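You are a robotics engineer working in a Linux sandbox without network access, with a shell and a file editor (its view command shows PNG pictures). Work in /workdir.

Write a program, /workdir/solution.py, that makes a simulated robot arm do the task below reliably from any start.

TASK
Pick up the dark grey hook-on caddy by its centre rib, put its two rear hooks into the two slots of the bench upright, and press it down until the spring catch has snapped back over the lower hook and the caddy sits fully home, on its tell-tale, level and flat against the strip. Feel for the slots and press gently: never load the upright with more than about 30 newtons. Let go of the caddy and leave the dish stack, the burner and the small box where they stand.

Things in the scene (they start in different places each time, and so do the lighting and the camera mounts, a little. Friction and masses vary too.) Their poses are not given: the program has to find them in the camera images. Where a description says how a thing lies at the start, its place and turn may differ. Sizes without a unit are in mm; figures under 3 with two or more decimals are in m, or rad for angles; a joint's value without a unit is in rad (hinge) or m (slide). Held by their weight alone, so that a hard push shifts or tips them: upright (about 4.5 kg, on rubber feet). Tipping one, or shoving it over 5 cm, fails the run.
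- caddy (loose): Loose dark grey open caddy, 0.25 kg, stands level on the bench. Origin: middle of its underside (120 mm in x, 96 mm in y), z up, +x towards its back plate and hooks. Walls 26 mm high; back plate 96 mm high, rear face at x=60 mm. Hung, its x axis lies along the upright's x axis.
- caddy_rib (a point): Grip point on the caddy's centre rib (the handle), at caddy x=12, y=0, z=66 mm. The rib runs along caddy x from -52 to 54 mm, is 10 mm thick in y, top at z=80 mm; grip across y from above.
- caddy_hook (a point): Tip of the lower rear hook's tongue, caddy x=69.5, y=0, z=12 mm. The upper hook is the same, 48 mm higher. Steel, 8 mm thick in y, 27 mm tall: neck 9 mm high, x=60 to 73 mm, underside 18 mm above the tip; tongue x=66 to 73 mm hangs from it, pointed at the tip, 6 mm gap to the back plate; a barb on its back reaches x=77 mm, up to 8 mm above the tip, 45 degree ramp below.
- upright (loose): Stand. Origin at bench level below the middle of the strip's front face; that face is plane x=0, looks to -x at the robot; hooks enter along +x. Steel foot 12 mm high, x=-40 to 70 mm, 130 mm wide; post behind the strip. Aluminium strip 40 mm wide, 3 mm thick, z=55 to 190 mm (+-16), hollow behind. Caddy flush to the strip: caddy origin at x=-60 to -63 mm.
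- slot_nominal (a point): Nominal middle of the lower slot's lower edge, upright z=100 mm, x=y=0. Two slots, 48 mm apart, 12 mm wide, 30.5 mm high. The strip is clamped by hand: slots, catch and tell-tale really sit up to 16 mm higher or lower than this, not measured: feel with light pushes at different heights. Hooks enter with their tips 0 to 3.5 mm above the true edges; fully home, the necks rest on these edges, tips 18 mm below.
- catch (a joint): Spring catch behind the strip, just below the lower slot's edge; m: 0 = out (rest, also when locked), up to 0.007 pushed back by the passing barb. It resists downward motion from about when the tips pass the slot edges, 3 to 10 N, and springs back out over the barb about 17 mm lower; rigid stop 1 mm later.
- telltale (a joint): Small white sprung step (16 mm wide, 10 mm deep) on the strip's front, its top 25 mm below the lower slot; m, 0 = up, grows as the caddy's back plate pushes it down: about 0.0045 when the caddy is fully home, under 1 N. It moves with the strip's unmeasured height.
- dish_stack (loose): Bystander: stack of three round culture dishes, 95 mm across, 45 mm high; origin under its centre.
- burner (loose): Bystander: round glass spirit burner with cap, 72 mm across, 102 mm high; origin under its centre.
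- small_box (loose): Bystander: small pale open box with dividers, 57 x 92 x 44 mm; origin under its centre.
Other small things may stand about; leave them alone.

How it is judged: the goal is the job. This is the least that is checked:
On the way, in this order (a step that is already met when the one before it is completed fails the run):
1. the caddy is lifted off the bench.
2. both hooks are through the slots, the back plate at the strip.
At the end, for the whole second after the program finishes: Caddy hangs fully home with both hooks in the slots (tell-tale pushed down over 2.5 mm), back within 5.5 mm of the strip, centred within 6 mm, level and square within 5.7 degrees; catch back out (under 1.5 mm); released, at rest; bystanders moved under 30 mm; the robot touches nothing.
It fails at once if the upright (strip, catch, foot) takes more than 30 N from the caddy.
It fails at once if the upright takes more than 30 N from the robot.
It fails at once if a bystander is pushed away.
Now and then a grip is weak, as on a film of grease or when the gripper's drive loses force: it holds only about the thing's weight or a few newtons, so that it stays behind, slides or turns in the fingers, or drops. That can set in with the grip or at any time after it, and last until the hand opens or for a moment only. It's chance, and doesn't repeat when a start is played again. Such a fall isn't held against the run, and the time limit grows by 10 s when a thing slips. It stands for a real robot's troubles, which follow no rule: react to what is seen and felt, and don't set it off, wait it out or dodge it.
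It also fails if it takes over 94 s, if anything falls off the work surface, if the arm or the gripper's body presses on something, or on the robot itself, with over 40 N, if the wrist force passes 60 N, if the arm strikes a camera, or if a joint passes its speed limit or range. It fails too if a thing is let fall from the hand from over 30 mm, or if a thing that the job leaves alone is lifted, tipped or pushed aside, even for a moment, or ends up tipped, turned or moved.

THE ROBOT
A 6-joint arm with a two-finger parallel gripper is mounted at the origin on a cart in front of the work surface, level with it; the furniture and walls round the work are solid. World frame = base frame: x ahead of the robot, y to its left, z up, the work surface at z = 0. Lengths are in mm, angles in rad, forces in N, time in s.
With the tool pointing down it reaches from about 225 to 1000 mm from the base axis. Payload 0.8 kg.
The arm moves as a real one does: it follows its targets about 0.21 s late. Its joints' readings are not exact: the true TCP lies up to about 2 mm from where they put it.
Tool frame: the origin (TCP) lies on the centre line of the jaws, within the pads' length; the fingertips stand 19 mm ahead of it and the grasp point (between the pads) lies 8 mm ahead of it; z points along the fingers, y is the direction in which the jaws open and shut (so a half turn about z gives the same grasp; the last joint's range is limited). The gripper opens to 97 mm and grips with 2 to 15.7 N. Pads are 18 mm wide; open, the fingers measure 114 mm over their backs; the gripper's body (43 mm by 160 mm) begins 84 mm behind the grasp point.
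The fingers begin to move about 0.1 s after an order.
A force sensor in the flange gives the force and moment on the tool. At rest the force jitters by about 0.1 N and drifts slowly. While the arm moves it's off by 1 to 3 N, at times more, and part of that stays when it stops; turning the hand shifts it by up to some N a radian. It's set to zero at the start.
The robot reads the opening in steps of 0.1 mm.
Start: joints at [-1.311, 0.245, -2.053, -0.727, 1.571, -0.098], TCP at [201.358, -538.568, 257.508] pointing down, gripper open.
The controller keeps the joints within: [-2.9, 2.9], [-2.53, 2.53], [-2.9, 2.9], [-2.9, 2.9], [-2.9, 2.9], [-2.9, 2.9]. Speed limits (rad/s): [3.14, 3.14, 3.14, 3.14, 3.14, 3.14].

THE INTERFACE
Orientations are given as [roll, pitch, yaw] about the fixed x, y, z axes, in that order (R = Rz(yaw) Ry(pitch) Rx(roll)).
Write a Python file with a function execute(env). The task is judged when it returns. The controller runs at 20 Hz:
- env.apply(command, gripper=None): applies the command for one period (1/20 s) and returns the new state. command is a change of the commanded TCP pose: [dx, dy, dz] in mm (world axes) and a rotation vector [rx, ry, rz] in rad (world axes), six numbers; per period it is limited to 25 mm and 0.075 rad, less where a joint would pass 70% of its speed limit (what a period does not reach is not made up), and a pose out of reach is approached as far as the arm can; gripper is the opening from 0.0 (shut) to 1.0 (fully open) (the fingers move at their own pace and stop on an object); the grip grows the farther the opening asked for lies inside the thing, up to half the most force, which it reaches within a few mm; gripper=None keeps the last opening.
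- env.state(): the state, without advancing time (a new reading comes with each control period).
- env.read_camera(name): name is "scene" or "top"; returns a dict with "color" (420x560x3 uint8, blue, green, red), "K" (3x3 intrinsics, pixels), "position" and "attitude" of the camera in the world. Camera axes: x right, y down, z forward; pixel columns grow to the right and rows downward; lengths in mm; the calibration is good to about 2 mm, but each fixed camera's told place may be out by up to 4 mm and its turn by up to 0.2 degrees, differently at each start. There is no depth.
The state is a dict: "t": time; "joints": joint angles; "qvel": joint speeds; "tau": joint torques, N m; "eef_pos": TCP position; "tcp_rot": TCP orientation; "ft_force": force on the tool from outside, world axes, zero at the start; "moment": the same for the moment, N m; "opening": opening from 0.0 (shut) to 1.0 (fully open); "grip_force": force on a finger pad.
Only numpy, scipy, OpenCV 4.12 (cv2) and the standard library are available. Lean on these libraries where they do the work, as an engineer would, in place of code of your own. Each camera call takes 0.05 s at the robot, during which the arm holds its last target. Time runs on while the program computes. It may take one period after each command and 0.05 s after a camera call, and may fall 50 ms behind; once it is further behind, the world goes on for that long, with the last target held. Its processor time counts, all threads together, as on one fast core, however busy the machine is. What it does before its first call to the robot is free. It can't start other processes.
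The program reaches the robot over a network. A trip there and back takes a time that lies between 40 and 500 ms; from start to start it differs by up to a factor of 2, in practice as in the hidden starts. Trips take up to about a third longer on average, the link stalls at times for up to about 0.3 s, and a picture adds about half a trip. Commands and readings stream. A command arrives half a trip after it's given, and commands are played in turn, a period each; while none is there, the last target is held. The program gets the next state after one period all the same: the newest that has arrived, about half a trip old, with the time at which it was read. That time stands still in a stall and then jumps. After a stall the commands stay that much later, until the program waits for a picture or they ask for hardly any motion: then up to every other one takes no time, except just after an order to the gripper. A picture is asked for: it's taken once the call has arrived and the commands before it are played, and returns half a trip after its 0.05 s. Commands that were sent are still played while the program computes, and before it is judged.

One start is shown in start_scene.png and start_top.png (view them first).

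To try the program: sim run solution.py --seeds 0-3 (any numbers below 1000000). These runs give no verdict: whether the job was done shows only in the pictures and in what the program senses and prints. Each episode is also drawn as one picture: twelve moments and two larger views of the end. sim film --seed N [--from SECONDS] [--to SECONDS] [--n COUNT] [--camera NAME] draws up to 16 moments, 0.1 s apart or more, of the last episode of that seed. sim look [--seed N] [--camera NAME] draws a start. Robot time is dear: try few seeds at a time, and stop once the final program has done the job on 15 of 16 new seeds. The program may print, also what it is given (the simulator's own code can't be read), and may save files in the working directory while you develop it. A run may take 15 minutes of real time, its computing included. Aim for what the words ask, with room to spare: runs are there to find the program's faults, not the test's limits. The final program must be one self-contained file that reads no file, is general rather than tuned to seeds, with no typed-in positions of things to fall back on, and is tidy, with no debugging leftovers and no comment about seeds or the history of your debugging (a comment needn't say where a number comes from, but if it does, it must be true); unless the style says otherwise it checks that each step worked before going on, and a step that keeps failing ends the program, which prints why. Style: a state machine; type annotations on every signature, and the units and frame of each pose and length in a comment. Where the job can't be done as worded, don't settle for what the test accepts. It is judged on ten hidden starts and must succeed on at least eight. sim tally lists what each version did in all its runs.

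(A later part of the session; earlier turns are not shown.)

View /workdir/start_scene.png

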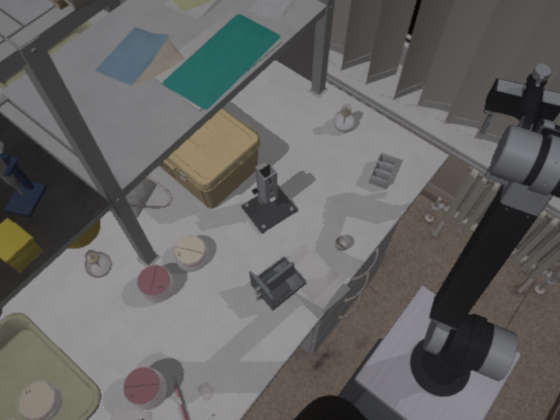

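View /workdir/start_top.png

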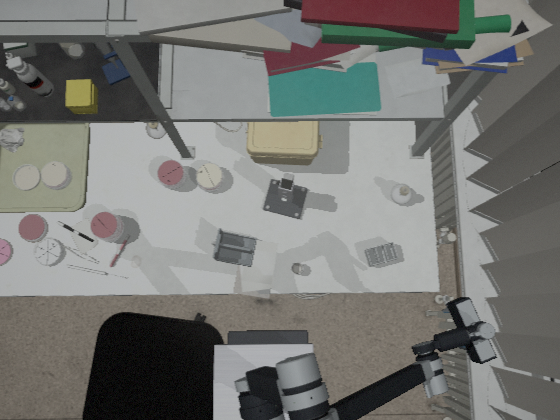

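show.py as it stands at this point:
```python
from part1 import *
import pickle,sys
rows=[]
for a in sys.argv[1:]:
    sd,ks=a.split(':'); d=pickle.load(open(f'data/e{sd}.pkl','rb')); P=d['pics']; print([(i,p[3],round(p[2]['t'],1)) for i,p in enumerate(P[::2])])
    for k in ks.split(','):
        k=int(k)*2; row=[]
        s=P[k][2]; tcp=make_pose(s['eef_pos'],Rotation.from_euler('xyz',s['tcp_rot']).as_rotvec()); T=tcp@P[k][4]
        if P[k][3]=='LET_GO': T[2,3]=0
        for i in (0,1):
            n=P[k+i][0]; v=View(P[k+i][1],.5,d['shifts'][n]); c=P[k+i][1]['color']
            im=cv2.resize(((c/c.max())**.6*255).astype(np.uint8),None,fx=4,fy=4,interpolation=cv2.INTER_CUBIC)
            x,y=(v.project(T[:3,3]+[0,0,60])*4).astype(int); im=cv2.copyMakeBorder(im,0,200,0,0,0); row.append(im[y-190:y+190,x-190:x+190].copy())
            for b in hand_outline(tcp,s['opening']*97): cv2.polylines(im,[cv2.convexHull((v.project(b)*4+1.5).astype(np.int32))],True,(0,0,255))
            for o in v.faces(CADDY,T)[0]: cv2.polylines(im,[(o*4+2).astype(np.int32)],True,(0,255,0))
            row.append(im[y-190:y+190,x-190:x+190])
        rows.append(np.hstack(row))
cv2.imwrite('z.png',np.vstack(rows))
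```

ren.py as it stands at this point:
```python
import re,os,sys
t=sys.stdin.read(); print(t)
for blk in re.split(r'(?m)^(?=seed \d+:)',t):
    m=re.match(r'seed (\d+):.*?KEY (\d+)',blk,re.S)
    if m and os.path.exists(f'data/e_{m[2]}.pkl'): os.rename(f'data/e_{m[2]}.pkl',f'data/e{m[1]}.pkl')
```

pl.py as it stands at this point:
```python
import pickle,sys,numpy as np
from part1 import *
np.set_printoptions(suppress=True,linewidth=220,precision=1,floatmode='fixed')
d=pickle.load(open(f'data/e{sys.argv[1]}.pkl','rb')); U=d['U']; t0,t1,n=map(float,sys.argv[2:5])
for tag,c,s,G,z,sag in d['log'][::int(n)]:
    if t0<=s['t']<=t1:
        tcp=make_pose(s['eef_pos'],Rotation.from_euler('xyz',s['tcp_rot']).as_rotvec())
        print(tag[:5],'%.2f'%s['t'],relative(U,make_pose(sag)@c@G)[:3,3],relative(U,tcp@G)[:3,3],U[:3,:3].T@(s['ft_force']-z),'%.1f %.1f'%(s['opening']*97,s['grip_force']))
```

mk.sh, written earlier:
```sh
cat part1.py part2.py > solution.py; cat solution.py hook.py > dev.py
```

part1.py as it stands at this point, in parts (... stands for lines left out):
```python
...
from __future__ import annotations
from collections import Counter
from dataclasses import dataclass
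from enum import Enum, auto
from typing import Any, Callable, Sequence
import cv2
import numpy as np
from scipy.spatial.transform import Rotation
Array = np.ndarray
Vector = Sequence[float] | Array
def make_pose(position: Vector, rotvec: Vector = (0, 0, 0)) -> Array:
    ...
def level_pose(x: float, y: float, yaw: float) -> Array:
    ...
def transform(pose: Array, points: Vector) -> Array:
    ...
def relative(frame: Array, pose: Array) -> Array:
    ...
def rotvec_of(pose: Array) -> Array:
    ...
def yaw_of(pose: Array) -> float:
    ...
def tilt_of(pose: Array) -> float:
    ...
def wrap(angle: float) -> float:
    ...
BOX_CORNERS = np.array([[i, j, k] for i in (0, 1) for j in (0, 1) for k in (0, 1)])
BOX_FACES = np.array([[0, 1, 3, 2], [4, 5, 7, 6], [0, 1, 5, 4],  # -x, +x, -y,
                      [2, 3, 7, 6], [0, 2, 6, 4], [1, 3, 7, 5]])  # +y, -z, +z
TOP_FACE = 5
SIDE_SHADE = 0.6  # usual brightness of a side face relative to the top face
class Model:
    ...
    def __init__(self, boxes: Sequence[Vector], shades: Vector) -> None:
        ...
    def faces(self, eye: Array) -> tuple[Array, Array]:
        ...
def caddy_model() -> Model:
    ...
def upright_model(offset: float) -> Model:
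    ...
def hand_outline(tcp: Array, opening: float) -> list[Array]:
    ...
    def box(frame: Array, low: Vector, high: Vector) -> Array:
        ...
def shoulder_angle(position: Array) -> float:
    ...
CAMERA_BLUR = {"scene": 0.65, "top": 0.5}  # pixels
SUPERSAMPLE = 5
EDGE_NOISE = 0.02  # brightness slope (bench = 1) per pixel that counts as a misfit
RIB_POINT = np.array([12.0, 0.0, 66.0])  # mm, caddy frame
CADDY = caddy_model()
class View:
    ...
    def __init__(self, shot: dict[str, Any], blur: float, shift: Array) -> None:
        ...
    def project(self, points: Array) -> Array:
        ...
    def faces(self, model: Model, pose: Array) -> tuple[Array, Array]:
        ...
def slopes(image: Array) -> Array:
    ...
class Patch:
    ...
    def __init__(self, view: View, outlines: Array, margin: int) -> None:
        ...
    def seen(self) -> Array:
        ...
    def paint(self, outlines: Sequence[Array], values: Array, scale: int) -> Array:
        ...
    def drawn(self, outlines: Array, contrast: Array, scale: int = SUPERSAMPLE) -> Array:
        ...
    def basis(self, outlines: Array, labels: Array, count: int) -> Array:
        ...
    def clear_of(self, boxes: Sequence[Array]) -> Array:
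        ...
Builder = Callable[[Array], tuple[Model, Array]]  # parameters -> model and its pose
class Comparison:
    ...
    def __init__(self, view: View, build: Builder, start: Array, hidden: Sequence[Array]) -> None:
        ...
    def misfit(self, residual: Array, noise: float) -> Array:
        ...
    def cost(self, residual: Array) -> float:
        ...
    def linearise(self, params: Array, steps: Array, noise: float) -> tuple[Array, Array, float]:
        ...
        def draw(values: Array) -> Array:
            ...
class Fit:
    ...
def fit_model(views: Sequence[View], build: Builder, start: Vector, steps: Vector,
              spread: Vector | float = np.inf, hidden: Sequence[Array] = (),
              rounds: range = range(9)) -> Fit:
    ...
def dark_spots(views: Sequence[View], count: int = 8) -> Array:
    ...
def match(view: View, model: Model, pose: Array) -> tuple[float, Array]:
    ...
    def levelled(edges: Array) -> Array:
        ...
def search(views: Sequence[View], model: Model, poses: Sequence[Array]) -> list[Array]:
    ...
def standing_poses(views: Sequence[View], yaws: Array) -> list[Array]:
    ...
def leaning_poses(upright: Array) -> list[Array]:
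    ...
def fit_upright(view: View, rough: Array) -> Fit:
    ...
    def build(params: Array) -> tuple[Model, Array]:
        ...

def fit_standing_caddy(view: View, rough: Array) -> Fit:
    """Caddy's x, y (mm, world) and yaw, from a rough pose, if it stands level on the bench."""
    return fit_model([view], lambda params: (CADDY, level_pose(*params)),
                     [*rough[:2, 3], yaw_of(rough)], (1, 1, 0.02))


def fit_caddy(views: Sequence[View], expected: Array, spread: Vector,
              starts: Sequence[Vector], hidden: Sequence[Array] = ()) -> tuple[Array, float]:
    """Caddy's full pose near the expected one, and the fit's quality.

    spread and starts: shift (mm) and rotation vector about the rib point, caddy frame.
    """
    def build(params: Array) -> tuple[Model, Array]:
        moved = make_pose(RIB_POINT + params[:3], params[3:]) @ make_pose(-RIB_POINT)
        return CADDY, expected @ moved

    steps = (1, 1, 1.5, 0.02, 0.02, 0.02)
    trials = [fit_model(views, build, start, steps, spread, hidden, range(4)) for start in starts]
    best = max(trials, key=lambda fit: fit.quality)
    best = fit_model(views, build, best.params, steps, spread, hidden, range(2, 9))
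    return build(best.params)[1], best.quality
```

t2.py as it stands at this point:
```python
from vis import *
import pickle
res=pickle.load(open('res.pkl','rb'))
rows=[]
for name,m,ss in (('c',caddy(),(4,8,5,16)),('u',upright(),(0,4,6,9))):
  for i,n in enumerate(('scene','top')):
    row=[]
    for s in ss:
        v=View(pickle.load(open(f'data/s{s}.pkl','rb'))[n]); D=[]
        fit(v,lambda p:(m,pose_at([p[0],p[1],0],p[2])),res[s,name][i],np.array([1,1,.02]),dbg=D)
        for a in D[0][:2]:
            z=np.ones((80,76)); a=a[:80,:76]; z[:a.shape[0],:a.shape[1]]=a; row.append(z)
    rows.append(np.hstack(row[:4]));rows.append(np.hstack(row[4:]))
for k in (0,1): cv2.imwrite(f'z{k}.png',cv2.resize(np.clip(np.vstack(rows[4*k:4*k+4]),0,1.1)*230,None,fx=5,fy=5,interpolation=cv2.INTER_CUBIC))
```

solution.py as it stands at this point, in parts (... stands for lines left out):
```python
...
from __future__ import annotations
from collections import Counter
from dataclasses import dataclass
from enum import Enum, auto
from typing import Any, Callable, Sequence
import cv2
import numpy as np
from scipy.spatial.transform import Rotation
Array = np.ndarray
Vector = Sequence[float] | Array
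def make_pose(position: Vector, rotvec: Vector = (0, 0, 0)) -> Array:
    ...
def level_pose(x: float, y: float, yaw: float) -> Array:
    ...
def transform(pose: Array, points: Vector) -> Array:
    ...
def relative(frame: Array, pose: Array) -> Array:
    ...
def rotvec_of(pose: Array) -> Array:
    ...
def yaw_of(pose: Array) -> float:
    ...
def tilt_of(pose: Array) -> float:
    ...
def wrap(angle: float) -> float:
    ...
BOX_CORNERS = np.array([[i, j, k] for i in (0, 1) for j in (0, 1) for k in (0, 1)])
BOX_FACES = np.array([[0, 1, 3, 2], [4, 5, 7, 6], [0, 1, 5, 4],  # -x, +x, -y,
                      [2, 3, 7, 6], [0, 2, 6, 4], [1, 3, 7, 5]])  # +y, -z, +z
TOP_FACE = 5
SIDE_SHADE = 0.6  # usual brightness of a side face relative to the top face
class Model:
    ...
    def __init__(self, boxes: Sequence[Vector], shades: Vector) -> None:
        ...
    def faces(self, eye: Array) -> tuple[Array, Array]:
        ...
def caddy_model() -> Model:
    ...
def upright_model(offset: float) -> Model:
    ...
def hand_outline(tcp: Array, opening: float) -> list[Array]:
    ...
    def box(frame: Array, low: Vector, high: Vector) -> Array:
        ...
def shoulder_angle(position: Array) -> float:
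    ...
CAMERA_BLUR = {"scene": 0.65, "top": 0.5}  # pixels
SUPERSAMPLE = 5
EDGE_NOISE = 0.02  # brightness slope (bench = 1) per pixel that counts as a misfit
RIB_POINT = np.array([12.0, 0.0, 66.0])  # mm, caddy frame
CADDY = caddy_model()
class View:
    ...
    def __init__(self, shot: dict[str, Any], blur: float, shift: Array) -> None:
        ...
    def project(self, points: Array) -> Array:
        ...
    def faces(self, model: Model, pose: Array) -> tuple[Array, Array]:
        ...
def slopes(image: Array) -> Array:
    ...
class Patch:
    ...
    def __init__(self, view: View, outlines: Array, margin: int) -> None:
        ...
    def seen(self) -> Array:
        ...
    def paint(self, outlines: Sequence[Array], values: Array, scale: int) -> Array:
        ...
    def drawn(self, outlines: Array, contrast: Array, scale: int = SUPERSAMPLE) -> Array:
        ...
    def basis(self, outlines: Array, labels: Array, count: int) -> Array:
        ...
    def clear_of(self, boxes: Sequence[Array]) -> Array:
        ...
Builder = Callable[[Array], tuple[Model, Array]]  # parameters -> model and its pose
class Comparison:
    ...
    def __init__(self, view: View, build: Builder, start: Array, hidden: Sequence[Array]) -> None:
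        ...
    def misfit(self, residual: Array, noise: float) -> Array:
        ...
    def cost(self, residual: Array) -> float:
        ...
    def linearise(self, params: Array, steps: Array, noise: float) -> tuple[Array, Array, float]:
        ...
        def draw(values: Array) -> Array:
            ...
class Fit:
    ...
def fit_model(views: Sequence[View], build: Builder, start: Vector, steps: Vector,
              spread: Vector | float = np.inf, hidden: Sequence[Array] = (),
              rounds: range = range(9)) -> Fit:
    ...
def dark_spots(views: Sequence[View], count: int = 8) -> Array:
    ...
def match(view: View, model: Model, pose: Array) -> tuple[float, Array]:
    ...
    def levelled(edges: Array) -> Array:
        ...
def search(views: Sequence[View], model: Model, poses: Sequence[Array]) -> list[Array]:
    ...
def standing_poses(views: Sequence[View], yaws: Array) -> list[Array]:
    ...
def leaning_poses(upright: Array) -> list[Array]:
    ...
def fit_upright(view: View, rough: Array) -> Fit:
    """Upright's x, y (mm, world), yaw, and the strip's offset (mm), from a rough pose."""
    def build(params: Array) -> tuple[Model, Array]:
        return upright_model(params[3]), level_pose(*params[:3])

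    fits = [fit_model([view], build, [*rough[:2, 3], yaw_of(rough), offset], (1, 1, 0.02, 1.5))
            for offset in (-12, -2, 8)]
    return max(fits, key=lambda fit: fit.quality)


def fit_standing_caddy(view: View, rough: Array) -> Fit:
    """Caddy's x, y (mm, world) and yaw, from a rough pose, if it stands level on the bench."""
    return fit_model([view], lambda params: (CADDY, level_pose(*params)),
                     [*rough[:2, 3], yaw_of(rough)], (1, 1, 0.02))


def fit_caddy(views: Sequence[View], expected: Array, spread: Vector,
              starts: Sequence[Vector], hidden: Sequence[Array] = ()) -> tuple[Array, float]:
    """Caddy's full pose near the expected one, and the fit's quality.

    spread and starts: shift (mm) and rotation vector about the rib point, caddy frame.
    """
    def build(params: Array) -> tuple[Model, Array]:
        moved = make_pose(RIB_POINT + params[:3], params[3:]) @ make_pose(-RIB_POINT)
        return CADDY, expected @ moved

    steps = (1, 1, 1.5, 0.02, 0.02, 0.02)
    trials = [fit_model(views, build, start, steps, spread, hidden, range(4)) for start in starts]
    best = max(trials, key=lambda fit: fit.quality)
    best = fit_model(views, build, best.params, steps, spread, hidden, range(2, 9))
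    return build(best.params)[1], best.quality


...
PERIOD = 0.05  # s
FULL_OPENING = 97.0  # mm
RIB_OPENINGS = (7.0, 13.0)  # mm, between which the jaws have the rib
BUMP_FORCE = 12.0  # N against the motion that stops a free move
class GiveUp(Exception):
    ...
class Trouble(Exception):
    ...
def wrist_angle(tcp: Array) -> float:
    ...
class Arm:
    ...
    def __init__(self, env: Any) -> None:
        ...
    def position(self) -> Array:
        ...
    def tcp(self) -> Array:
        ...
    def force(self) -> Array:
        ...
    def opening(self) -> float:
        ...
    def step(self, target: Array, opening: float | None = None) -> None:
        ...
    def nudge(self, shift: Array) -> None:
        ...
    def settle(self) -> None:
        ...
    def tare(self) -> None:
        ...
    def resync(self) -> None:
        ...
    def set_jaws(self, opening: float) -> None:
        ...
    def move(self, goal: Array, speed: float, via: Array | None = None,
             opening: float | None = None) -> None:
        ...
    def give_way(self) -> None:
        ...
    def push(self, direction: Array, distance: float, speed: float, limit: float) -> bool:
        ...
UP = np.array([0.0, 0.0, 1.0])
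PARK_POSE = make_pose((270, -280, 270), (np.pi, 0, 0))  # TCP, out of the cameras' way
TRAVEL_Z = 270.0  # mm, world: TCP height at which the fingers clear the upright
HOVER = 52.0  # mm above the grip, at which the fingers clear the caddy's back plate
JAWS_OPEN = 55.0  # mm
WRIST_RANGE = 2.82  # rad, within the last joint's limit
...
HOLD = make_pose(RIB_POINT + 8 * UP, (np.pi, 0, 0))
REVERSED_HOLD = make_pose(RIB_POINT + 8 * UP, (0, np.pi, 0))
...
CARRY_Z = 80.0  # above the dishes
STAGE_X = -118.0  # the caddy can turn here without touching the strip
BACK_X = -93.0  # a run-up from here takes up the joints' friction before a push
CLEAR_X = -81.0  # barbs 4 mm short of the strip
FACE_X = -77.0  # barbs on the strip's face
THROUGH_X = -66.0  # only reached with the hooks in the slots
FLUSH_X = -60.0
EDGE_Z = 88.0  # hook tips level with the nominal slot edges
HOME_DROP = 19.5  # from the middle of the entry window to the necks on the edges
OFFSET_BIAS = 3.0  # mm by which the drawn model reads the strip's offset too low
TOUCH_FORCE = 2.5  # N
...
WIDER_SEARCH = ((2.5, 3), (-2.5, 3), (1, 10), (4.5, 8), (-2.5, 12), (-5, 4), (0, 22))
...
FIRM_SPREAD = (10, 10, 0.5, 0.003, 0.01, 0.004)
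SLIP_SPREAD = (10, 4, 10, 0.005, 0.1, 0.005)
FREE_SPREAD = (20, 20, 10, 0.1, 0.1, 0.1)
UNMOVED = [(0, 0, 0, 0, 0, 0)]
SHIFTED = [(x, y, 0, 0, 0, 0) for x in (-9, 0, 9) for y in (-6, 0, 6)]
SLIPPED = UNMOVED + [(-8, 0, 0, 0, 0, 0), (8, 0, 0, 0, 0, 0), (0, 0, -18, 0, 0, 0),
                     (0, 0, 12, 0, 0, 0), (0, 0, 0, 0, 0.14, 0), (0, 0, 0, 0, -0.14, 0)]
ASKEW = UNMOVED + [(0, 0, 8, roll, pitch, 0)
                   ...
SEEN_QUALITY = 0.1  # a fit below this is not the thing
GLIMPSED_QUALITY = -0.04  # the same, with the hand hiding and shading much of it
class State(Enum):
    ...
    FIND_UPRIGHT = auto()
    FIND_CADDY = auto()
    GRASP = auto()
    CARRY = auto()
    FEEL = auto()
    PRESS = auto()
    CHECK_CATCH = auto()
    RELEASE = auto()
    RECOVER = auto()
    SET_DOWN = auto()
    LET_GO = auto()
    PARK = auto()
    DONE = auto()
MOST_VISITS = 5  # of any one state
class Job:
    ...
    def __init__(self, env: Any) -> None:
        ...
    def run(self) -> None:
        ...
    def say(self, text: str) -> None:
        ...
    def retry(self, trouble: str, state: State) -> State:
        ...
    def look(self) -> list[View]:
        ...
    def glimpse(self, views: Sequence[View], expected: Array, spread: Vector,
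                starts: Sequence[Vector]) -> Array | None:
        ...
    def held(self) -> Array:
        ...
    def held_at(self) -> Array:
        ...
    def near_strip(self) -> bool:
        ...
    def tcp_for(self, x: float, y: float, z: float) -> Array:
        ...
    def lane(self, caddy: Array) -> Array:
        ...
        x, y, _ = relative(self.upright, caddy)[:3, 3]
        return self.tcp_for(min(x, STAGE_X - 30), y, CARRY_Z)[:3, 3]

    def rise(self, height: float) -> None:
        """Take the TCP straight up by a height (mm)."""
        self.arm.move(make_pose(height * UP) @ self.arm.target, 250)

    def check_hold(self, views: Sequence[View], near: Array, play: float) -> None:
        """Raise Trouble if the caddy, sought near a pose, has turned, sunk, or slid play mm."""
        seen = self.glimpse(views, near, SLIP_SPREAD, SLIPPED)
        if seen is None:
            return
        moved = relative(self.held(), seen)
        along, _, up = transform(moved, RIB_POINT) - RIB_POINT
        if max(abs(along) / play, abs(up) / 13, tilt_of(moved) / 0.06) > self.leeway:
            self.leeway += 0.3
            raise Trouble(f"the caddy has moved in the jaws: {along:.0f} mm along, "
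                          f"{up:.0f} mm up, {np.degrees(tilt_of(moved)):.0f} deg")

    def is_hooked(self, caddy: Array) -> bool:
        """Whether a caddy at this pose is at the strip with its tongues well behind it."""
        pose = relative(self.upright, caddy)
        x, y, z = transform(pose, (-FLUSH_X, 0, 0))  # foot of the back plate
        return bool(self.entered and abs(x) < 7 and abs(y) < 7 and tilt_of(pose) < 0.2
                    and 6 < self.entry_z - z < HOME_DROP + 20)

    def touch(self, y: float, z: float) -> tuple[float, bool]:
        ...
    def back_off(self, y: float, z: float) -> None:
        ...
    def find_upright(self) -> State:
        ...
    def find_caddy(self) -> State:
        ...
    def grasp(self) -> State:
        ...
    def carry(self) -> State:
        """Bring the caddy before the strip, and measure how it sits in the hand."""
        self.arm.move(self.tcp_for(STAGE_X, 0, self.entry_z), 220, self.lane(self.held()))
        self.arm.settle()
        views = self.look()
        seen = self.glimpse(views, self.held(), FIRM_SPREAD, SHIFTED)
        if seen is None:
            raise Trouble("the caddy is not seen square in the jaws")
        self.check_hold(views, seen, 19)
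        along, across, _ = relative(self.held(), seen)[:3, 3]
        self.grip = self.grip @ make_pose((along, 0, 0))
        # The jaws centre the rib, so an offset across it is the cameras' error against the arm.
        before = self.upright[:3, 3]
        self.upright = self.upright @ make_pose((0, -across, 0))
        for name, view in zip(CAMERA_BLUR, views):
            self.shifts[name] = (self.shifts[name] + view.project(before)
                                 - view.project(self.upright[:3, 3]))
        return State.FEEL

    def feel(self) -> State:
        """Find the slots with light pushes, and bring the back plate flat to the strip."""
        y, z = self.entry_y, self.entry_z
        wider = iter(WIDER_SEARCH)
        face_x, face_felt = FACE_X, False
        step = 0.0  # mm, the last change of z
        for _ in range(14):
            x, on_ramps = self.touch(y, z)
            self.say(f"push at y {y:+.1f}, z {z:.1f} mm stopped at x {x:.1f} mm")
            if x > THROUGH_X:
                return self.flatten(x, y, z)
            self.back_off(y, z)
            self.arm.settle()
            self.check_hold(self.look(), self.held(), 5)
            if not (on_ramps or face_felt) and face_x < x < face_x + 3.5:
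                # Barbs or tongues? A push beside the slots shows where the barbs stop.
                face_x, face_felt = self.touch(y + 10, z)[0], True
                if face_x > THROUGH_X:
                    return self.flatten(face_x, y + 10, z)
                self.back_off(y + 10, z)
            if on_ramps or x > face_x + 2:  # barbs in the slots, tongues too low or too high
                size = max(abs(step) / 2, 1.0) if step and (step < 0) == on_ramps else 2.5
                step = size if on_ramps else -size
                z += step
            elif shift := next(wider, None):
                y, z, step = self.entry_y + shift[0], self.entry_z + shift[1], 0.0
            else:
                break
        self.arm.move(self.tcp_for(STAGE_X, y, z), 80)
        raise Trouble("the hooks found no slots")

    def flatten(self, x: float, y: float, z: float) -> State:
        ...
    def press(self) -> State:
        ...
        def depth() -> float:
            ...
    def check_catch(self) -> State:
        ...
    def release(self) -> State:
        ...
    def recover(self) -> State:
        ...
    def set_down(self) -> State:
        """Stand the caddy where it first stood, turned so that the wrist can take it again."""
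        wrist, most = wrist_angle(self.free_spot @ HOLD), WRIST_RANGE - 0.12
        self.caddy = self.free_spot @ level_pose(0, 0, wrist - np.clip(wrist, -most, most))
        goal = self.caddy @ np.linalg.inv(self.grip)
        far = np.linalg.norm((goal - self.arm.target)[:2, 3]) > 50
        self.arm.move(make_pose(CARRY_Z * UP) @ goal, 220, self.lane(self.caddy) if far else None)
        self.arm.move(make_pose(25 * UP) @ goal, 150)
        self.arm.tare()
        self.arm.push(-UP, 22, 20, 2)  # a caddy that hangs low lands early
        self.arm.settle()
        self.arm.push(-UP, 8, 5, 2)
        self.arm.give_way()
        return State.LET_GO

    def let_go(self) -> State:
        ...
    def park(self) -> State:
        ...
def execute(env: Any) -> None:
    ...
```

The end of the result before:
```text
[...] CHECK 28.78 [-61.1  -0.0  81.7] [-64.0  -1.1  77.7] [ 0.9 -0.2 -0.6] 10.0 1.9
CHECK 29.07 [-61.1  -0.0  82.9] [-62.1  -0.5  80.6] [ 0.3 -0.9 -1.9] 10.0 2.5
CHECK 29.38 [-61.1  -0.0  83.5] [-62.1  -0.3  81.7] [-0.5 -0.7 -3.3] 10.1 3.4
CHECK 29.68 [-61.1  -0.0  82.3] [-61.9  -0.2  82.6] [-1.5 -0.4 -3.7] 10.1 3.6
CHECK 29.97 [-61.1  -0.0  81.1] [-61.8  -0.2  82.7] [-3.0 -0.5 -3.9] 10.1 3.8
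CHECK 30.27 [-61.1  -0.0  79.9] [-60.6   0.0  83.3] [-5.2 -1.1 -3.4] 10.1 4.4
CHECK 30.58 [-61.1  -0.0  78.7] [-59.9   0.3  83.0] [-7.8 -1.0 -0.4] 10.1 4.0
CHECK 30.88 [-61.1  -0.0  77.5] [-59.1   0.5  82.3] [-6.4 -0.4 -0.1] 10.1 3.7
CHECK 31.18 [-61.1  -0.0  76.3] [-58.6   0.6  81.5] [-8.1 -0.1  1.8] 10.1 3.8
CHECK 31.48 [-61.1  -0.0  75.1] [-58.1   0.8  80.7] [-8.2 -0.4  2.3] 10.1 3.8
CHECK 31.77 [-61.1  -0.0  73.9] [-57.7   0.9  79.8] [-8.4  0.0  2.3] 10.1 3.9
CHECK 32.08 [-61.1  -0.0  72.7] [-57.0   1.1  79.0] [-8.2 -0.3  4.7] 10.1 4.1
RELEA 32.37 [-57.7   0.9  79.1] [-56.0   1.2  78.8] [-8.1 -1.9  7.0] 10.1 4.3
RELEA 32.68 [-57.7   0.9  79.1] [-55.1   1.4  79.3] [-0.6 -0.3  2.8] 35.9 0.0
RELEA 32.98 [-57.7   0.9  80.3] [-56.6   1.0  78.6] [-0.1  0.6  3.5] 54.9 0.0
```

```bash
cd /workdir; python3 show.py 14:2,5,6; cat > t10.py <<'E'
from solution import *
import pickle,sys
np.set_printoptions(suppress=True,precision=1)
d=pickle.load(open(f'data/e14.pkl','rb')); P=d['pics']
for k in (4,10,12):
    V=[View(P[k+i][1],CAMERA_BLUR[P[k+i][0]],d['shifts'][P[k+i][0]]) for i in (0,1)]
    s=P[k][2]; tcp=make_pose(s['eef_pos'],Rotation.from_euler('xyz',s['tcp_rot']).as_rotvec()); H=hand_outline(tcp,10); exp=tcp@P[k][4]; print(P[k][3],s['t'])
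    for x in (-8,0,8):
      for p in (-.07,0,.07,.14):
        T,q=fit_caddy(V,exp,SLIP_SPREAD,[(x,0,0,0,p,0)],H);D=relative(exp,T)
        print('   ',x,p,transform(D,RIB_POINT)-RIB_POINT,(rotvec_of(D)*57.3)[1].round(1),round(q,3))
E
python3 t10.py
```

View /workdir/z.png

```text
[(0, 'FIND_UPRIGHT', 0.0), (1, 'FIND_CADDY', 0.0), (2, 'CARRY', 16.4), (3, 'RECOVER', 33.8), (4, 'LET_GO', 49.0), (5, 'CARRY', 59.0), (6, 'FEEL', 65.3), (7, 'LET_GO', 78.0), (8, 'CARRY', 88.3)]
CARRY 16.4083
    -8 -0.07 [-6.4  0.4  1.4] -1.6 0.122
    -8 0 [-7.   0.2  0.9] -2.0 0.126
    -8 0.07 [-8.8  0.4  2. ] -3.0 0.125
    -8 0.14 [-14.5  -2.9  -5.4] -4.1 0.078
    0 -0.07 [-4.2  0.7  2.2] -2.4 0.102
    0 0 [-4.7  0.5  1.9] -2.3 0.109
    0 0.07 [-6.   0.4  1.5] -1.4 0.123
    0 0.14 [-5.7  0.3  0.7] -1.0 0.124
    8 -0.07 [ 2.5 -0.4  1.2] -5.0 0.009
    8 0 [ 0.9 -1.9 -1.8] -5.1 0.019
    8 0.07 [-3.4 -0.3  0.6] -3.1 0.082
    8 0.14 [-3.6  0.5  1.7] -2.1 0.102
CARRY 59.0
    -8 -0.07 [-3.9  0.3 -4.1] 3.4 0.112
    -8 0 [-4.   0.4 -4. ] 3.3 0.113
    -8 0.07 [-3.6  0.3 -4.4] 3.7 0.112
    -8 0.14 [-8.9  0.6 -2.9] 2.2 0.075
    0 -0.07 [-2.6  0.7 -0.5] -4.5 0.035
    0 0 [-2.6  1.  -0.9] -1.6 0.054
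    0 0.07 [-3.1  0.5 -4.1] 4.2 0.112
    0 0.14 [-2.5  0.4 -4.6] 4.9 0.109
    8 -0.07 [ 2.7 -0.5 -2.8] -4.8 -0.004
    8 0 [ 1.4 -1.2 -5. ] -3.6 0.01
    8 0.07 [-0.7  1.1 -0.4] -2.5 0.023
    8 0.14 [-0.3 -0.  -3.6] -0.3 0.032
FEEL 65.2917
    -8 -0.07 [-0.9  1.3 -0.1] -1.0 0.081
    -8 0 [ -9.5  -4.5 -11.2] -5.8 0.034
    -8 0.07 [ -9.9  -4.8 -11.9] -5.4 0.034
    -8 0.14 [-13.2  -0.2  -2.8] -1.3 -0.006
    0 -0.07 [ 3.5  0.9 -2.7] 3.1 0.091
    0 0 [ 4.   0.8 -3.2] 3.6 0.091
    0 0.07 [ 4.2  0.9 -3.2] 3.7 0.091
    0 0.14 [ 3.7  0.8 -3. ] 3.2 0.091
    8 -0.07 [5.9 0.6 0. ] -5.8 0.022
    8 0 [ 6.9  1.1 -1.1] 0.1 0.034
    8 0.07 [ 5.2  0.7 -4.2] 4.7 0.084
    8 0.14 [ 4.7  0.7 -3.9] 4.3 0.087
```

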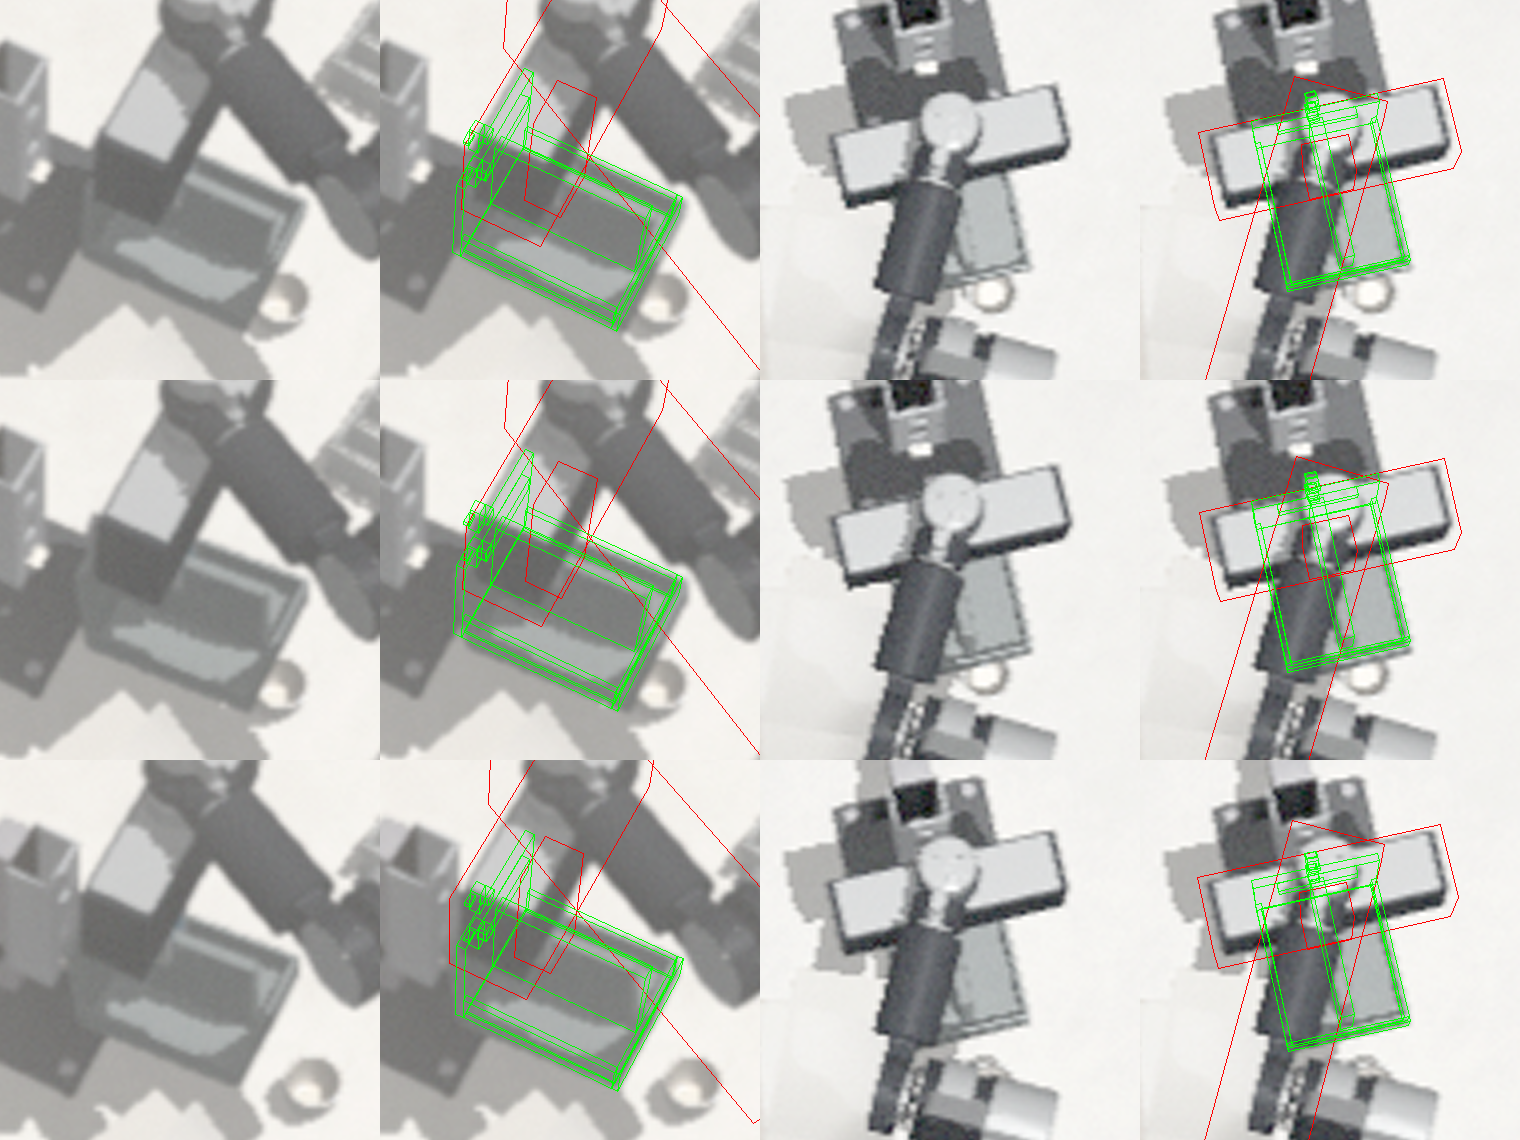

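```bash
cd /workdir; python3 - <<'E'
def rep(a,b):
    global s
    assert s.count(a)==1,a
    s=s.replace(a,b)
s=open('part1.py').read()
rep("range(2, 9)","range(2, 14)")
rep('''        moved = make_pose(RIB_POINT + params[:3], params[3:]) @ make_pose(-RIB_POINT)
        return CADDY, expected @ moved
''','''        return CADDY, expected @ about_rib(params[:3], params[3:])
''')
rep('''def fit_caddy(''','''def about_rib(shift: Vector, rotvec: Vector) -> Array:
    """A shift (mm) and a turn about the rib point, as a pose in the caddy frame."""
    return make_pose(RIB_POINT + shift, rotvec) @ make_pose(-RIB_POINT)


def fit_caddy(''')
open('part1.py','w').write(s)
s=open('part2.py').read()
a=s.index("    def check_hold("); b=s.index("    def is_hooked")
s=s[:a]+'''    def hold_is_true(self, views: Sequence[View], near: Array, play: float, turn: float) -> bool:
        """Look for the held caddy near a pose; False if it has turned by over turn (rad).

        A small turn is taken into the grip, so that the hand makes up for it. Trouble is
        raised for a large one, or if the caddy has sunk or slid over play mm along the rib.
        """
        seen = self.glimpse(views, near, SLIP_SPREAD, SLIPPED)
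        if seen is None:
            return True
        moved = relative(self.held(), seen)
        along, _, up = transform(moved, RIB_POINT) - RIB_POINT
        pitch = rotvec_of(moved)[1]
        slid = max(abs(along) / play, abs(up) / 13) > self.leeway
        if not slid and abs(pitch) < turn * self.leeway:
            return True
        self.leeway += 0.3
        report = (f"the caddy has moved in the jaws: {along:.0f} mm along, {up:.0f} mm up, "
                  f"{np.degrees(pitch):.0f} deg")
        if slid or abs(pitch) > 0.15:
            raise Trouble(report)
        self.say(report)
        self.grip = self.grip @ about_rib((0, 0, 0), (0, pitch, 0))
        return False

'''+s[b:]
rep('''        self.check_hold(views, seen, 19)
''','''        if not self.hold_is_true(views, seen, 19, 0.04):
            return State.CARRY
''')
rep('''            self.check_hold(self.look(), self.held(), 5)
''','''            if not self.hold_is_true(self.look(), self.held(), 6, 0.055):
                return State.CARRY
''')
rep("self.entry_z), 220,","self.entry_z), 280,")
rep("@ goal, 220,","@ goal, 280,")
open('part2.py','w').write(s)
E
sh mk.sh; sim run dev.py --seeds 100-103 | python3 ren.py | grep -v -E 'GRASP|FIND_|PRESS|CHECK|RELEASE|KEY|drawn'
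```

```bash
cd /workdir; cat part2.py | sed -n '150,330p'
```

```text
seed 100: ran (39.41 s, 3.99 s of it while the program computed)
  peaks (forces smoothed over 0.04 s; joint_speed as a share of its limit): {'wrist_N': 16.78, 'joint_speed': 0.5}
  printed:
     10.0 s  CARRY
          fit [-5.2 -3.6 -0. ] [-0.   0.3  0. ] 0.16
          fit [ 0.5 -0.1 -1. ] [-0.1  0.5 -0.1] 0.16
     15.5 s  FEEL
     23.2 s  push at y +0.0, z 105.0 mm stopped at x -61.8 mm
     29.3 s  firm stop 19.7 mm below the entry
          fit [-0.9 -0.6 -2.8] [-0.2 -1.6  0.3] 0.18
     38.0 s  done: the caddy hangs home and the catch holds it
seed 101: ran (43.24 s, 4.02 s of it while the program computed)
  peaks (forces smoothed over 0.04 s; joint_speed as a share of its limit): {'wrist_N': 13.79, 'joint_speed': 0.28}
  printed:
     12.9 s  CARRY
          fit [1.3 2.4 0. ] [-0.2 -0.2  0.2] 0.16
          fit [-0.9  1.9  4.2] [-0.4 -0.5  0.3] 0.17
     19.4 s  FEEL
     27.1 s  push at y +0.0, z 83.1 mm stopped at x -60.9 mm
     33.3 s  firm stop 19.5 mm below the entry
          fit [-1.6  0.4 -2.4] [-0.1 -1.4  0.4] 0.18
     41.8 s  done: the caddy hangs home and the catch holds it
seed 102: ran (92.15 s, 7.52 s of it while the program computed)
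  peaks (forces smoothed over 0.04 s; joint_speed as a share of its limit): {'wrist_N': 16.86, 'joint_speed': 0.51}
  printed:
     10.6 s  SET_DOWN
     15.4 s  LET_GO
          fit [-0.8 -1.9  0.2] [-0.2 -0.4  0.5] 0.26
     26.4 s  CARRY
          fit [2.2 3.  0.1] [ 0.  -0.1  0.3] 0.12
          fit [-0.2  0.5  1.8] [ 0.1 -0.1  0.2] 0.13
     32.5 s  FEEL
     41.0 s  push at y +0.0, z 96.4 mm stopped at x -59.3 mm
     42.9 s  the caddy gave way in the jaws at the strip
     42.9 s  RECOVER
     45.8 s  SET_DOWN
     53.0 s  LET_GO
          fit [-8.  -0.9 -0.4] [-0.1 -0.2  0.4] 0.3
     60.6 s  CARRY
          fit [ 0.1  0.6 -0.1] [ 0.  -0.5  0.2] 0.13
          fit [-0.6  0.4  1.6] [ 0.  -0.4  0.2] 0.14
     66.8 s  FEEL
     75.0 s  push at y +0.0, z 96.4 mm stopped at x -60.0 mm
     81.3 s  firm stop 20.3 mm below the entry
          fit [-1.   0.7 -2.3] [-0.3 -2.2  0.4] 0.14
     90.7 s  done: the caddy hangs home and the catch holds it
seed 103: ran (41.48 s, 3.96 s of it while the program computed)
  peaks (forces smoothed over 0.04 s; joint_speed as a share of its limit): {'wrist_N': 17.73, 'joint_speed': 0.27}
  printed:
     10.8 s  CARRY
          fit [-0.7  3.2  0.1] [-0.   0.1  0. ] 0.14
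          fit [-0.1  0.3  0.6] [ 0.   0.1 -0. ] 0.14
     16.9 s  FEEL
     24.8 s  push at y +0.0, z 100.5 mm stopped at x -61.3 mm
     30.9 s  firm stop 18.9 mm below the entry
          fit [-2.  -0.6 -1.9] [-0.6 -1.3  0.4] 0.2
     40.1 s  done: the caddy hangs home and the catch holds it
4 run
```

```text
        for _ in range(int(((distance + 12) / speed + 2) / PERIOD)):
            resistance, time = -self.force @ direction, self.state["t"]
            felt = felt + 1 if resistance > limit else 0
            if felt >= 2:
                return True
            if (self.position - origin) @ direction > distance:
                break
            if felt or stale >= 2:
                self.step(self.target)
            else:  # a load left from the opposite push is taken off faster
                self.nudge(direction * speed * PERIOD * (2 if resistance < -4 else 1))
            stale = 0 if self.state["t"] > time else stale + 1
        return False


# ------------------------------------------------------------------- the job

UP = np.array([0.0, 0.0, 1.0])
PARK_POSE = make_pose((270, -280, 270), (np.pi, 0, 0))  # TCP, out of the cameras' way
TRAVEL_Z = 270.0  # mm, world: TCP height at which the fingers clear the upright
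HOVER = 52.0  # mm above the grip, at which the fingers clear the caddy's back plate
JAWS_OPEN = 55.0  # mm
WRIST_RANGE = 2.82  # rad, within the last joint's limit
# TCP poses in the caddy frame that put the grasp point on the rib point.
HOLD = make_pose(RIB_POINT + 8 * UP, (np.pi, 0, 0))
REVERSED_HOLD = make_pose(RIB_POINT + 8 * UP, (0, np.pi, 0))

# Places of the caddy's origin, mm in the upright frame.
CARRY_Z = 80.0  # above the dishes
STAGE_X = -118.0  # the caddy can turn here without touching the strip
BACK_X = -93.0  # a run-up from here takes up the joints' friction before a push
CLEAR_X = -81.0  # barbs 4 mm short of the strip
FACE_X = -77.0  # barbs on the strip's face
THROUGH_X = -66.0  # only reached with the hooks in the slots
FLUSH_X = -60.0
EDGE_Z = 88.0  # hook tips level with the nominal slot edges
HOME_DROP = 19.5  # from the middle of the entry window to the necks on the edges

OFFSET_BIAS = 3.0  # mm by which the drawn model reads the strip's offset too low
TOUCH_FORCE = 2.5  # N
# Shifts (y, z in mm, upright frame) to try while the barbs find no slot at all.
WIDER_SEARCH = ((2.5, 3), (-2.5, 3), (1, 10), (4.5, 8), (-2.5, 12), (-5, 4), (0, 22))

# How far the caddy may lie from where it is expected, and where fits start from:
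# shift (mm) and rotation vector (rad), caddy frame.
FIRM_SPREAD = (10, 10, 0.5, 0.003, 0.01, 0.004)
SLIP_SPREAD = (10, 4, 10, 0.005, 0.1, 0.005)
FREE_SPREAD = (20, 20, 10, 0.1, 0.1, 0.1)
UNMOVED = [(0, 0, 0, 0, 0, 0)]
SHIFTED = [(x, y, 0, 0, 0, 0) for x in (-9, 0, 9) for y in (-6, 0, 6)]
SLIPPED = UNMOVED + [(-8, 0, 0, 0, 0, 0), (8, 0, 0, 0, 0, 0), (0, 0, -18, 0, 0, 0),
                     (0, 0, 12, 0, 0, 0), (0, 0, 0, 0, 0.14, 0), (0, 0, 0, 0, -0.14, 0)]
ASKEW = UNMOVED + [(0, 0, 8, roll, pitch, 0)
                   for roll, pitch in ((0, -0.14), (0, 0.14), (0.14, 0), (-0.14, 0))]
SEEN_QUALITY = 0.1  # a fit below this is not the thing
GLIMPSED_QUALITY = -0.04  # the same, with the hand hiding and shading much of it


class State(Enum):
    """Steps of the job; Job has a method of the same name for each but DONE."""

    FIND_UPRIGHT = auto()
    FIND_CADDY = auto()
    GRASP = auto()
    CARRY = auto()
    FEEL = auto()
    PRESS = auto()
    CHECK_CATCH = auto()
    RELEASE = auto()
    RECOVER = auto()
    SET_DOWN = auto()
    LET_GO = auto()
    PARK = auto()
    DONE = auto()


MOST_VISITS = 5  # of any one state


class Job:
    """State machine: each state does one step, checks it, and returns the next state."""

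    def __init__(self, env: Any) -> None:
        self.env, self.arm = env, Arm(env)
        self.shifts = {name: np.zeros(2) for name in CAMERA_BLUR}  # pixels
        self.upright = np.eye(4)  # pose, world
        self.caddy = np.eye(4)  # pose, world, at which it was last known to rest
        self.free_spot: Array | None = None  # pose, world, at which it first stood
        self.grip = np.eye(4)  # its pose in the tool frame
        self.entry_y = 0.0  # mm, upright frame: its origin when the hooks fit the slots
        self.entry_z = 0.0
        self.entered = False  # the hooks have gone through the slots and may still be there
        self.leeway = 1.0  # factor on what the pictures may show without counting as a slip
        self.trouble = "none"

    def run(self) -> None:
        """Run the states until the job is done or one of them keeps failing."""
        state, visits = State.FIND_UPRIGHT, Counter()
        while state is not State.DONE:
            visits[state] += 1
            if visits[state] > MOST_VISITS:
                raise GiveUp(f"{state.name} came up too often; last trouble: {self.trouble}")
            self.say(state.name)
            try:
                state = getattr(self, state.name.lower())()
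            except Trouble as error:
                state = self.retry(str(error), State.RECOVER if self.arm.holding else State.PARK)

    # Helpers

    def say(self, text: str) -> None:
        """Print a line of progress."""
        print(f"{self.env.state()['t']:5.1f} s  {text}")

    def retry(self, trouble: str, state: State) -> State:
        """Note what went wrong on the way to the state that deals with it."""
        self.trouble = trouble
        self.say(trouble)
        return state

    def look(self) -> list[View]:
        """A picture from each camera, the scene camera's first."""
        return [View(self.env.read_camera(name), blur, self.shifts[name])
                for name, blur in CAMERA_BLUR.items()]

    def glimpse(self, views: Sequence[View], expected: Array, spread: Vector,
                starts: Sequence[Vector]) -> Array | None:
        """Pose of the caddy, partly hidden by the hand, if it is near the expected one."""
        hidden = hand_outline(self.arm.tcp, self.arm.opening)
        pose, quality = fit_caddy(views, expected, spread, starts, hidden)
        return pose if quality > GLIMPSED_QUALITY else None

    def held(self) -> Array:
        """Held caddy's pose, going by the arm's reading."""
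        return self.arm.tcp @ self.grip

    def held_at(self) -> Array:
        """Held caddy's origin (mm, upright frame), going by the arm's reading."""
        return relative(self.upright, self.held())[:3, 3]

    def near_strip(self) -> bool:
        """Whether the held caddy is too close to the strip to be lifted or turned freely."""
        return bool(np.linalg.norm(self.held_at()[:2]) < -STAGE_X - 10)

    def tcp_for(self, x: float, y: float, z: float) -> Array:
        """TCP pose that holds the caddy square, its origin at x, y, z (mm, upright frame)."""
        return self.upright @ make_pose((x, y, z)) @ np.linalg.inv(self.grip)

    def lane(self, caddy: Array) -> Array:
        """Corner (TCP, mm, world) that keeps a carry between this pose and the strip clear."""
        x, y, _ = relative(self.upright, caddy)[:3, 3]
        return self.tcp_for(min(x, STAGE_X - 30), y, CARRY_Z)[:3, 3]

    def rise(self, height: float) -> None:
        """Take the TCP straight up by a height (mm)."""
        self.arm.move(make_pose(height * UP) @ self.arm.target, 250)

    def hold_is_true(self, views: Sequence[View], near: Array, play: float, turn: float) -> bool:
        """Look for the held caddy near a pose; False if it has turned by over turn (rad).

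        A small turn is taken into the grip, so that the hand makes up for it. Trouble is
        raised for a large one, or if the caddy has sunk or slid over play mm along the rib.
        """
        seen = self.glimpse(views, near, SLIP_SPREAD, SLIPPED)
        if seen is None:
            return True
        moved = relative(self.held(), seen)
        along, _, up = transform(moved, RIB_POINT) - RIB_POINT
        pitch = rotvec_of(moved)[1]
        slid = max(abs(along) / play, abs(up) / 13) > self.leeway
        if not slid and abs(pitch) < turn * self.leeway:
            return True
        self.leeway += 0.3
        report = (f"the caddy has moved in the jaws: {along:.0f} mm along, {up:.0f} mm up, "
                  f"{np.degrees(pitch):.0f} deg")
        if slid or abs(pitch) > 0.15:
            raise Trouble(report)
        self.say(report)
        self.grip = self.grip @ about_rib((0, 0, 0), (0, pitch, 0))
        return False
```

```bash
cd /workdir; export OMP_NUM_THREADS=1 OPENBLAS_NUM_THREADS=1; python3 pl.py 102 40 43 5; python3 - <<'E'
def rep(a,b):
    global s
    assert s.count(a)==1,a
    s=s.replace(a,b)
s=open('part1.py').read()
rep('''    return fit_model([view], lambda params: (CADDY, level_pose(*params)),
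                     [*rough[:2, 3], yaw_of(rough)], (1, 1, 0.02))
''','''    def build(params: Array) -> tuple[Model, Array]:
        return CADDY, level_pose(*params)

    return fit_model([view], build, [*rough[:2, 3], yaw_of(rough)], (1, 1, 0.02))
''')
open('part1.py','w').write(s)
s=open('part2.py').read()
rep("and 6 < self.entry_z - z","and 11 < self.entry_z - z")
rep('''        self.caddy = self.free_spot @ level_pose(0, 0, wrist - np.clip(wrist, -most, most))
''','''        reversed_hold = self.grip[0, 0] < 0
        turn = wrist - np.copysign(most, wrist) if reversed_hold or abs(wrist) > most else 0.0
        self.caddy = self.free_spot @ level_pose(0, 0, turn)
''')
rep('''        self.entry_y = 0.0  # mm, upright frame: its origin when the hooks fit the slots
        self.entry_z = 0.0
''','''        self.entry_y = self.entry_z = 0.0  # mm, upright frame: its origin as the hooks enter
''')
open('part2.py','w').write(s)
E
sh mk.sh; awk 'length>100' solution.py; wc -l solution.py; cat > t11.py <<'E'
from solution import *
import pickle,sys
np.set_printoptions(suppress=True,precision=2)
res=pickle.load(open('res.pkl','rb'))
for s in range(int(sys.argv[1]),24,4):
    d=pickle.load(open(f'data/s{s}.pkl','rb'))
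    class E:
        def state(_): return dict(t=0,eef_pos=np.ones(3),tcp_rot=np.zeros(3))
        def read_camera(_,n): return d[n]
    j=Job(E()); a=j.find_upright(); b=j.find_caddy(); c=np.mean(res[s,'c'],0); u=np.mean(res[s,'u'],0)
    print(s,a.name,b.name,j.upright[:2,3]-u[:2],j.caddy[:2,3]-c[:2],round(wrap(yaw_of(j.caddy)-c[2]),3))
E
for i in 0 1 2 3; do python3 t11.py $i > o$i.txt & done; wait; cat o[0-3].txt | sort -n
```

```text
FEEL 40.04 [-58.6   0.6  96.4] [-60.9   0.5  95.9] [-0.9 -0.2  0.3] 10.0 7.8
FEEL 40.27 [-57.6   0.6  96.4] [-59.7   0.6  96.0] [-1.6  0.3  0.2] 10.0 7.9
FEEL 40.54 [-57.0   0.6  96.4] [-58.7   0.6  96.1] [-3.3  1.1  0.9] 10.0 7.8
FEEL 40.78 [-57.0   0.6  96.4] [-57.4   0.6  96.2] [-2.8  0.8  1.3] 10.0 7.8
FEEL 41.04 [-57.0   0.6  96.4] [-57.0   0.6  96.2] [-2.7  0.8  0.6] 10.0 7.9
FEEL 41.27 [-56.5   0.6  96.4] [-57.0   0.6  96.2] [-3.0  0.7  1.1] 10.0 7.9
FEEL 41.53 [-55.9   0.6  96.4] [-57.0   0.6  96.2] [-2.9  0.9  0.7] 10.0 7.8
FEEL 41.79 [-55.2   0.6  96.4] [-56.0   0.6  96.2] [-2.4  0.3  0.7] 10.0 7.8
FEEL 42.04 [-54.6   0.6  96.4] [-55.5   0.6  96.2] [-2.9  0.6  1.1] 10.0 7.8
FEEL 42.30 [-54.0   0.6  96.4] [-54.8   0.6  96.2] [-2.5  0.2  0.9] 10.0 7.8
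FEEL 42.55 [-53.4   0.6  96.4] [-54.2   0.5  96.3] [-2.4  0.3  0.7] 10.0 7.8
FEEL 42.80 [-52.7   0.6  96.4] [-53.6   0.5  96.3] [-3.0  0.2  0.6] 10.0 7.8
997 solution.py
0 FIND_CADDY GRASP [-0.17  0.34] [0.02 0.4 ] 0.0
1 FIND_CADDY GRASP [ 2.82 -1.83] [ 0.2  -0.29] 0.0
2 FIND_CADDY GRASP [ 1.71 -0.72] [-0.15  0.37] -0.002
3 FIND_CADDY GRASP [ 3.81 -0.53] [0.2  0.01] -0.001
4 FIND_CADDY GRASP [ 1.05 -0.11] [-0.   -0.11] 0.0
5 FIND_CADDY GRASP [ 3.04 -1.6 ] [ 0.32 -0.17] -0.002
6 FIND_CADDY GRASP [-0.06  0.21] [ 0.2  -0.17] 0.002
7 FIND_CADDY GRASP [ 3.72 -1.81] [-0.19 -0.08] 0.0
8 FIND_CADDY GRASP [0.05 0.43] [-0.18 -0.34] 0.0
9 FIND_CADDY GRASP [1.39 0.05] [0.02 0.13] -0.0
10 FIND_CADDY GRASP [ 2.41 -1.21] [-0.13 -0.2 ] -0.0
11 FIND_CADDY GRASP [ 2.36 -1.34] [ 0.13 -0.04] -0.0
12 FIND_CADDY GRASP [ 2.74 -1.08] [-0.12 -0.32] -0.001
13 FIND_CADDY GRASP [ 3.14 -1.37] [-0.16 -0.1 ] -0.0
14 FIND_CADDY GRASP [2.01 0.54] [ 0.2  -0.27] 0.001
15 FIND_CADDY GRASP [0.34 0.31] [-0.04 -0.23] 0.0
16 FIND_CADDY GRASP [-0.28  0.38] [0.15 0.15] -0.001
17 FIND_CADDY GRASP [ 3.98 -2.67] [0.32 0.03] 0.002
18 FIND_CADDY GRASP [-0.19  0.71] [-0.33 -0.05] -0.0
19 FIND_CADDY GRASP [ 3.09 -1.19] [-0.09 -0.17] -0.001
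20 FIND_CADDY GRASP [ 2.64 -1.37] [-0.11 -0.45] 0.002
21 FIND_CADDY GRASP [ 0.04 -0.41] [ 0.08 -0.22] -0.001
22 FIND_CADDY GRASP [ 2.51 -2.1 ] [-0.48  0.25] 0.001
23 FIND_CADDY GRASP [1.2  0.14] [-0.21  0.15] -0.004
```

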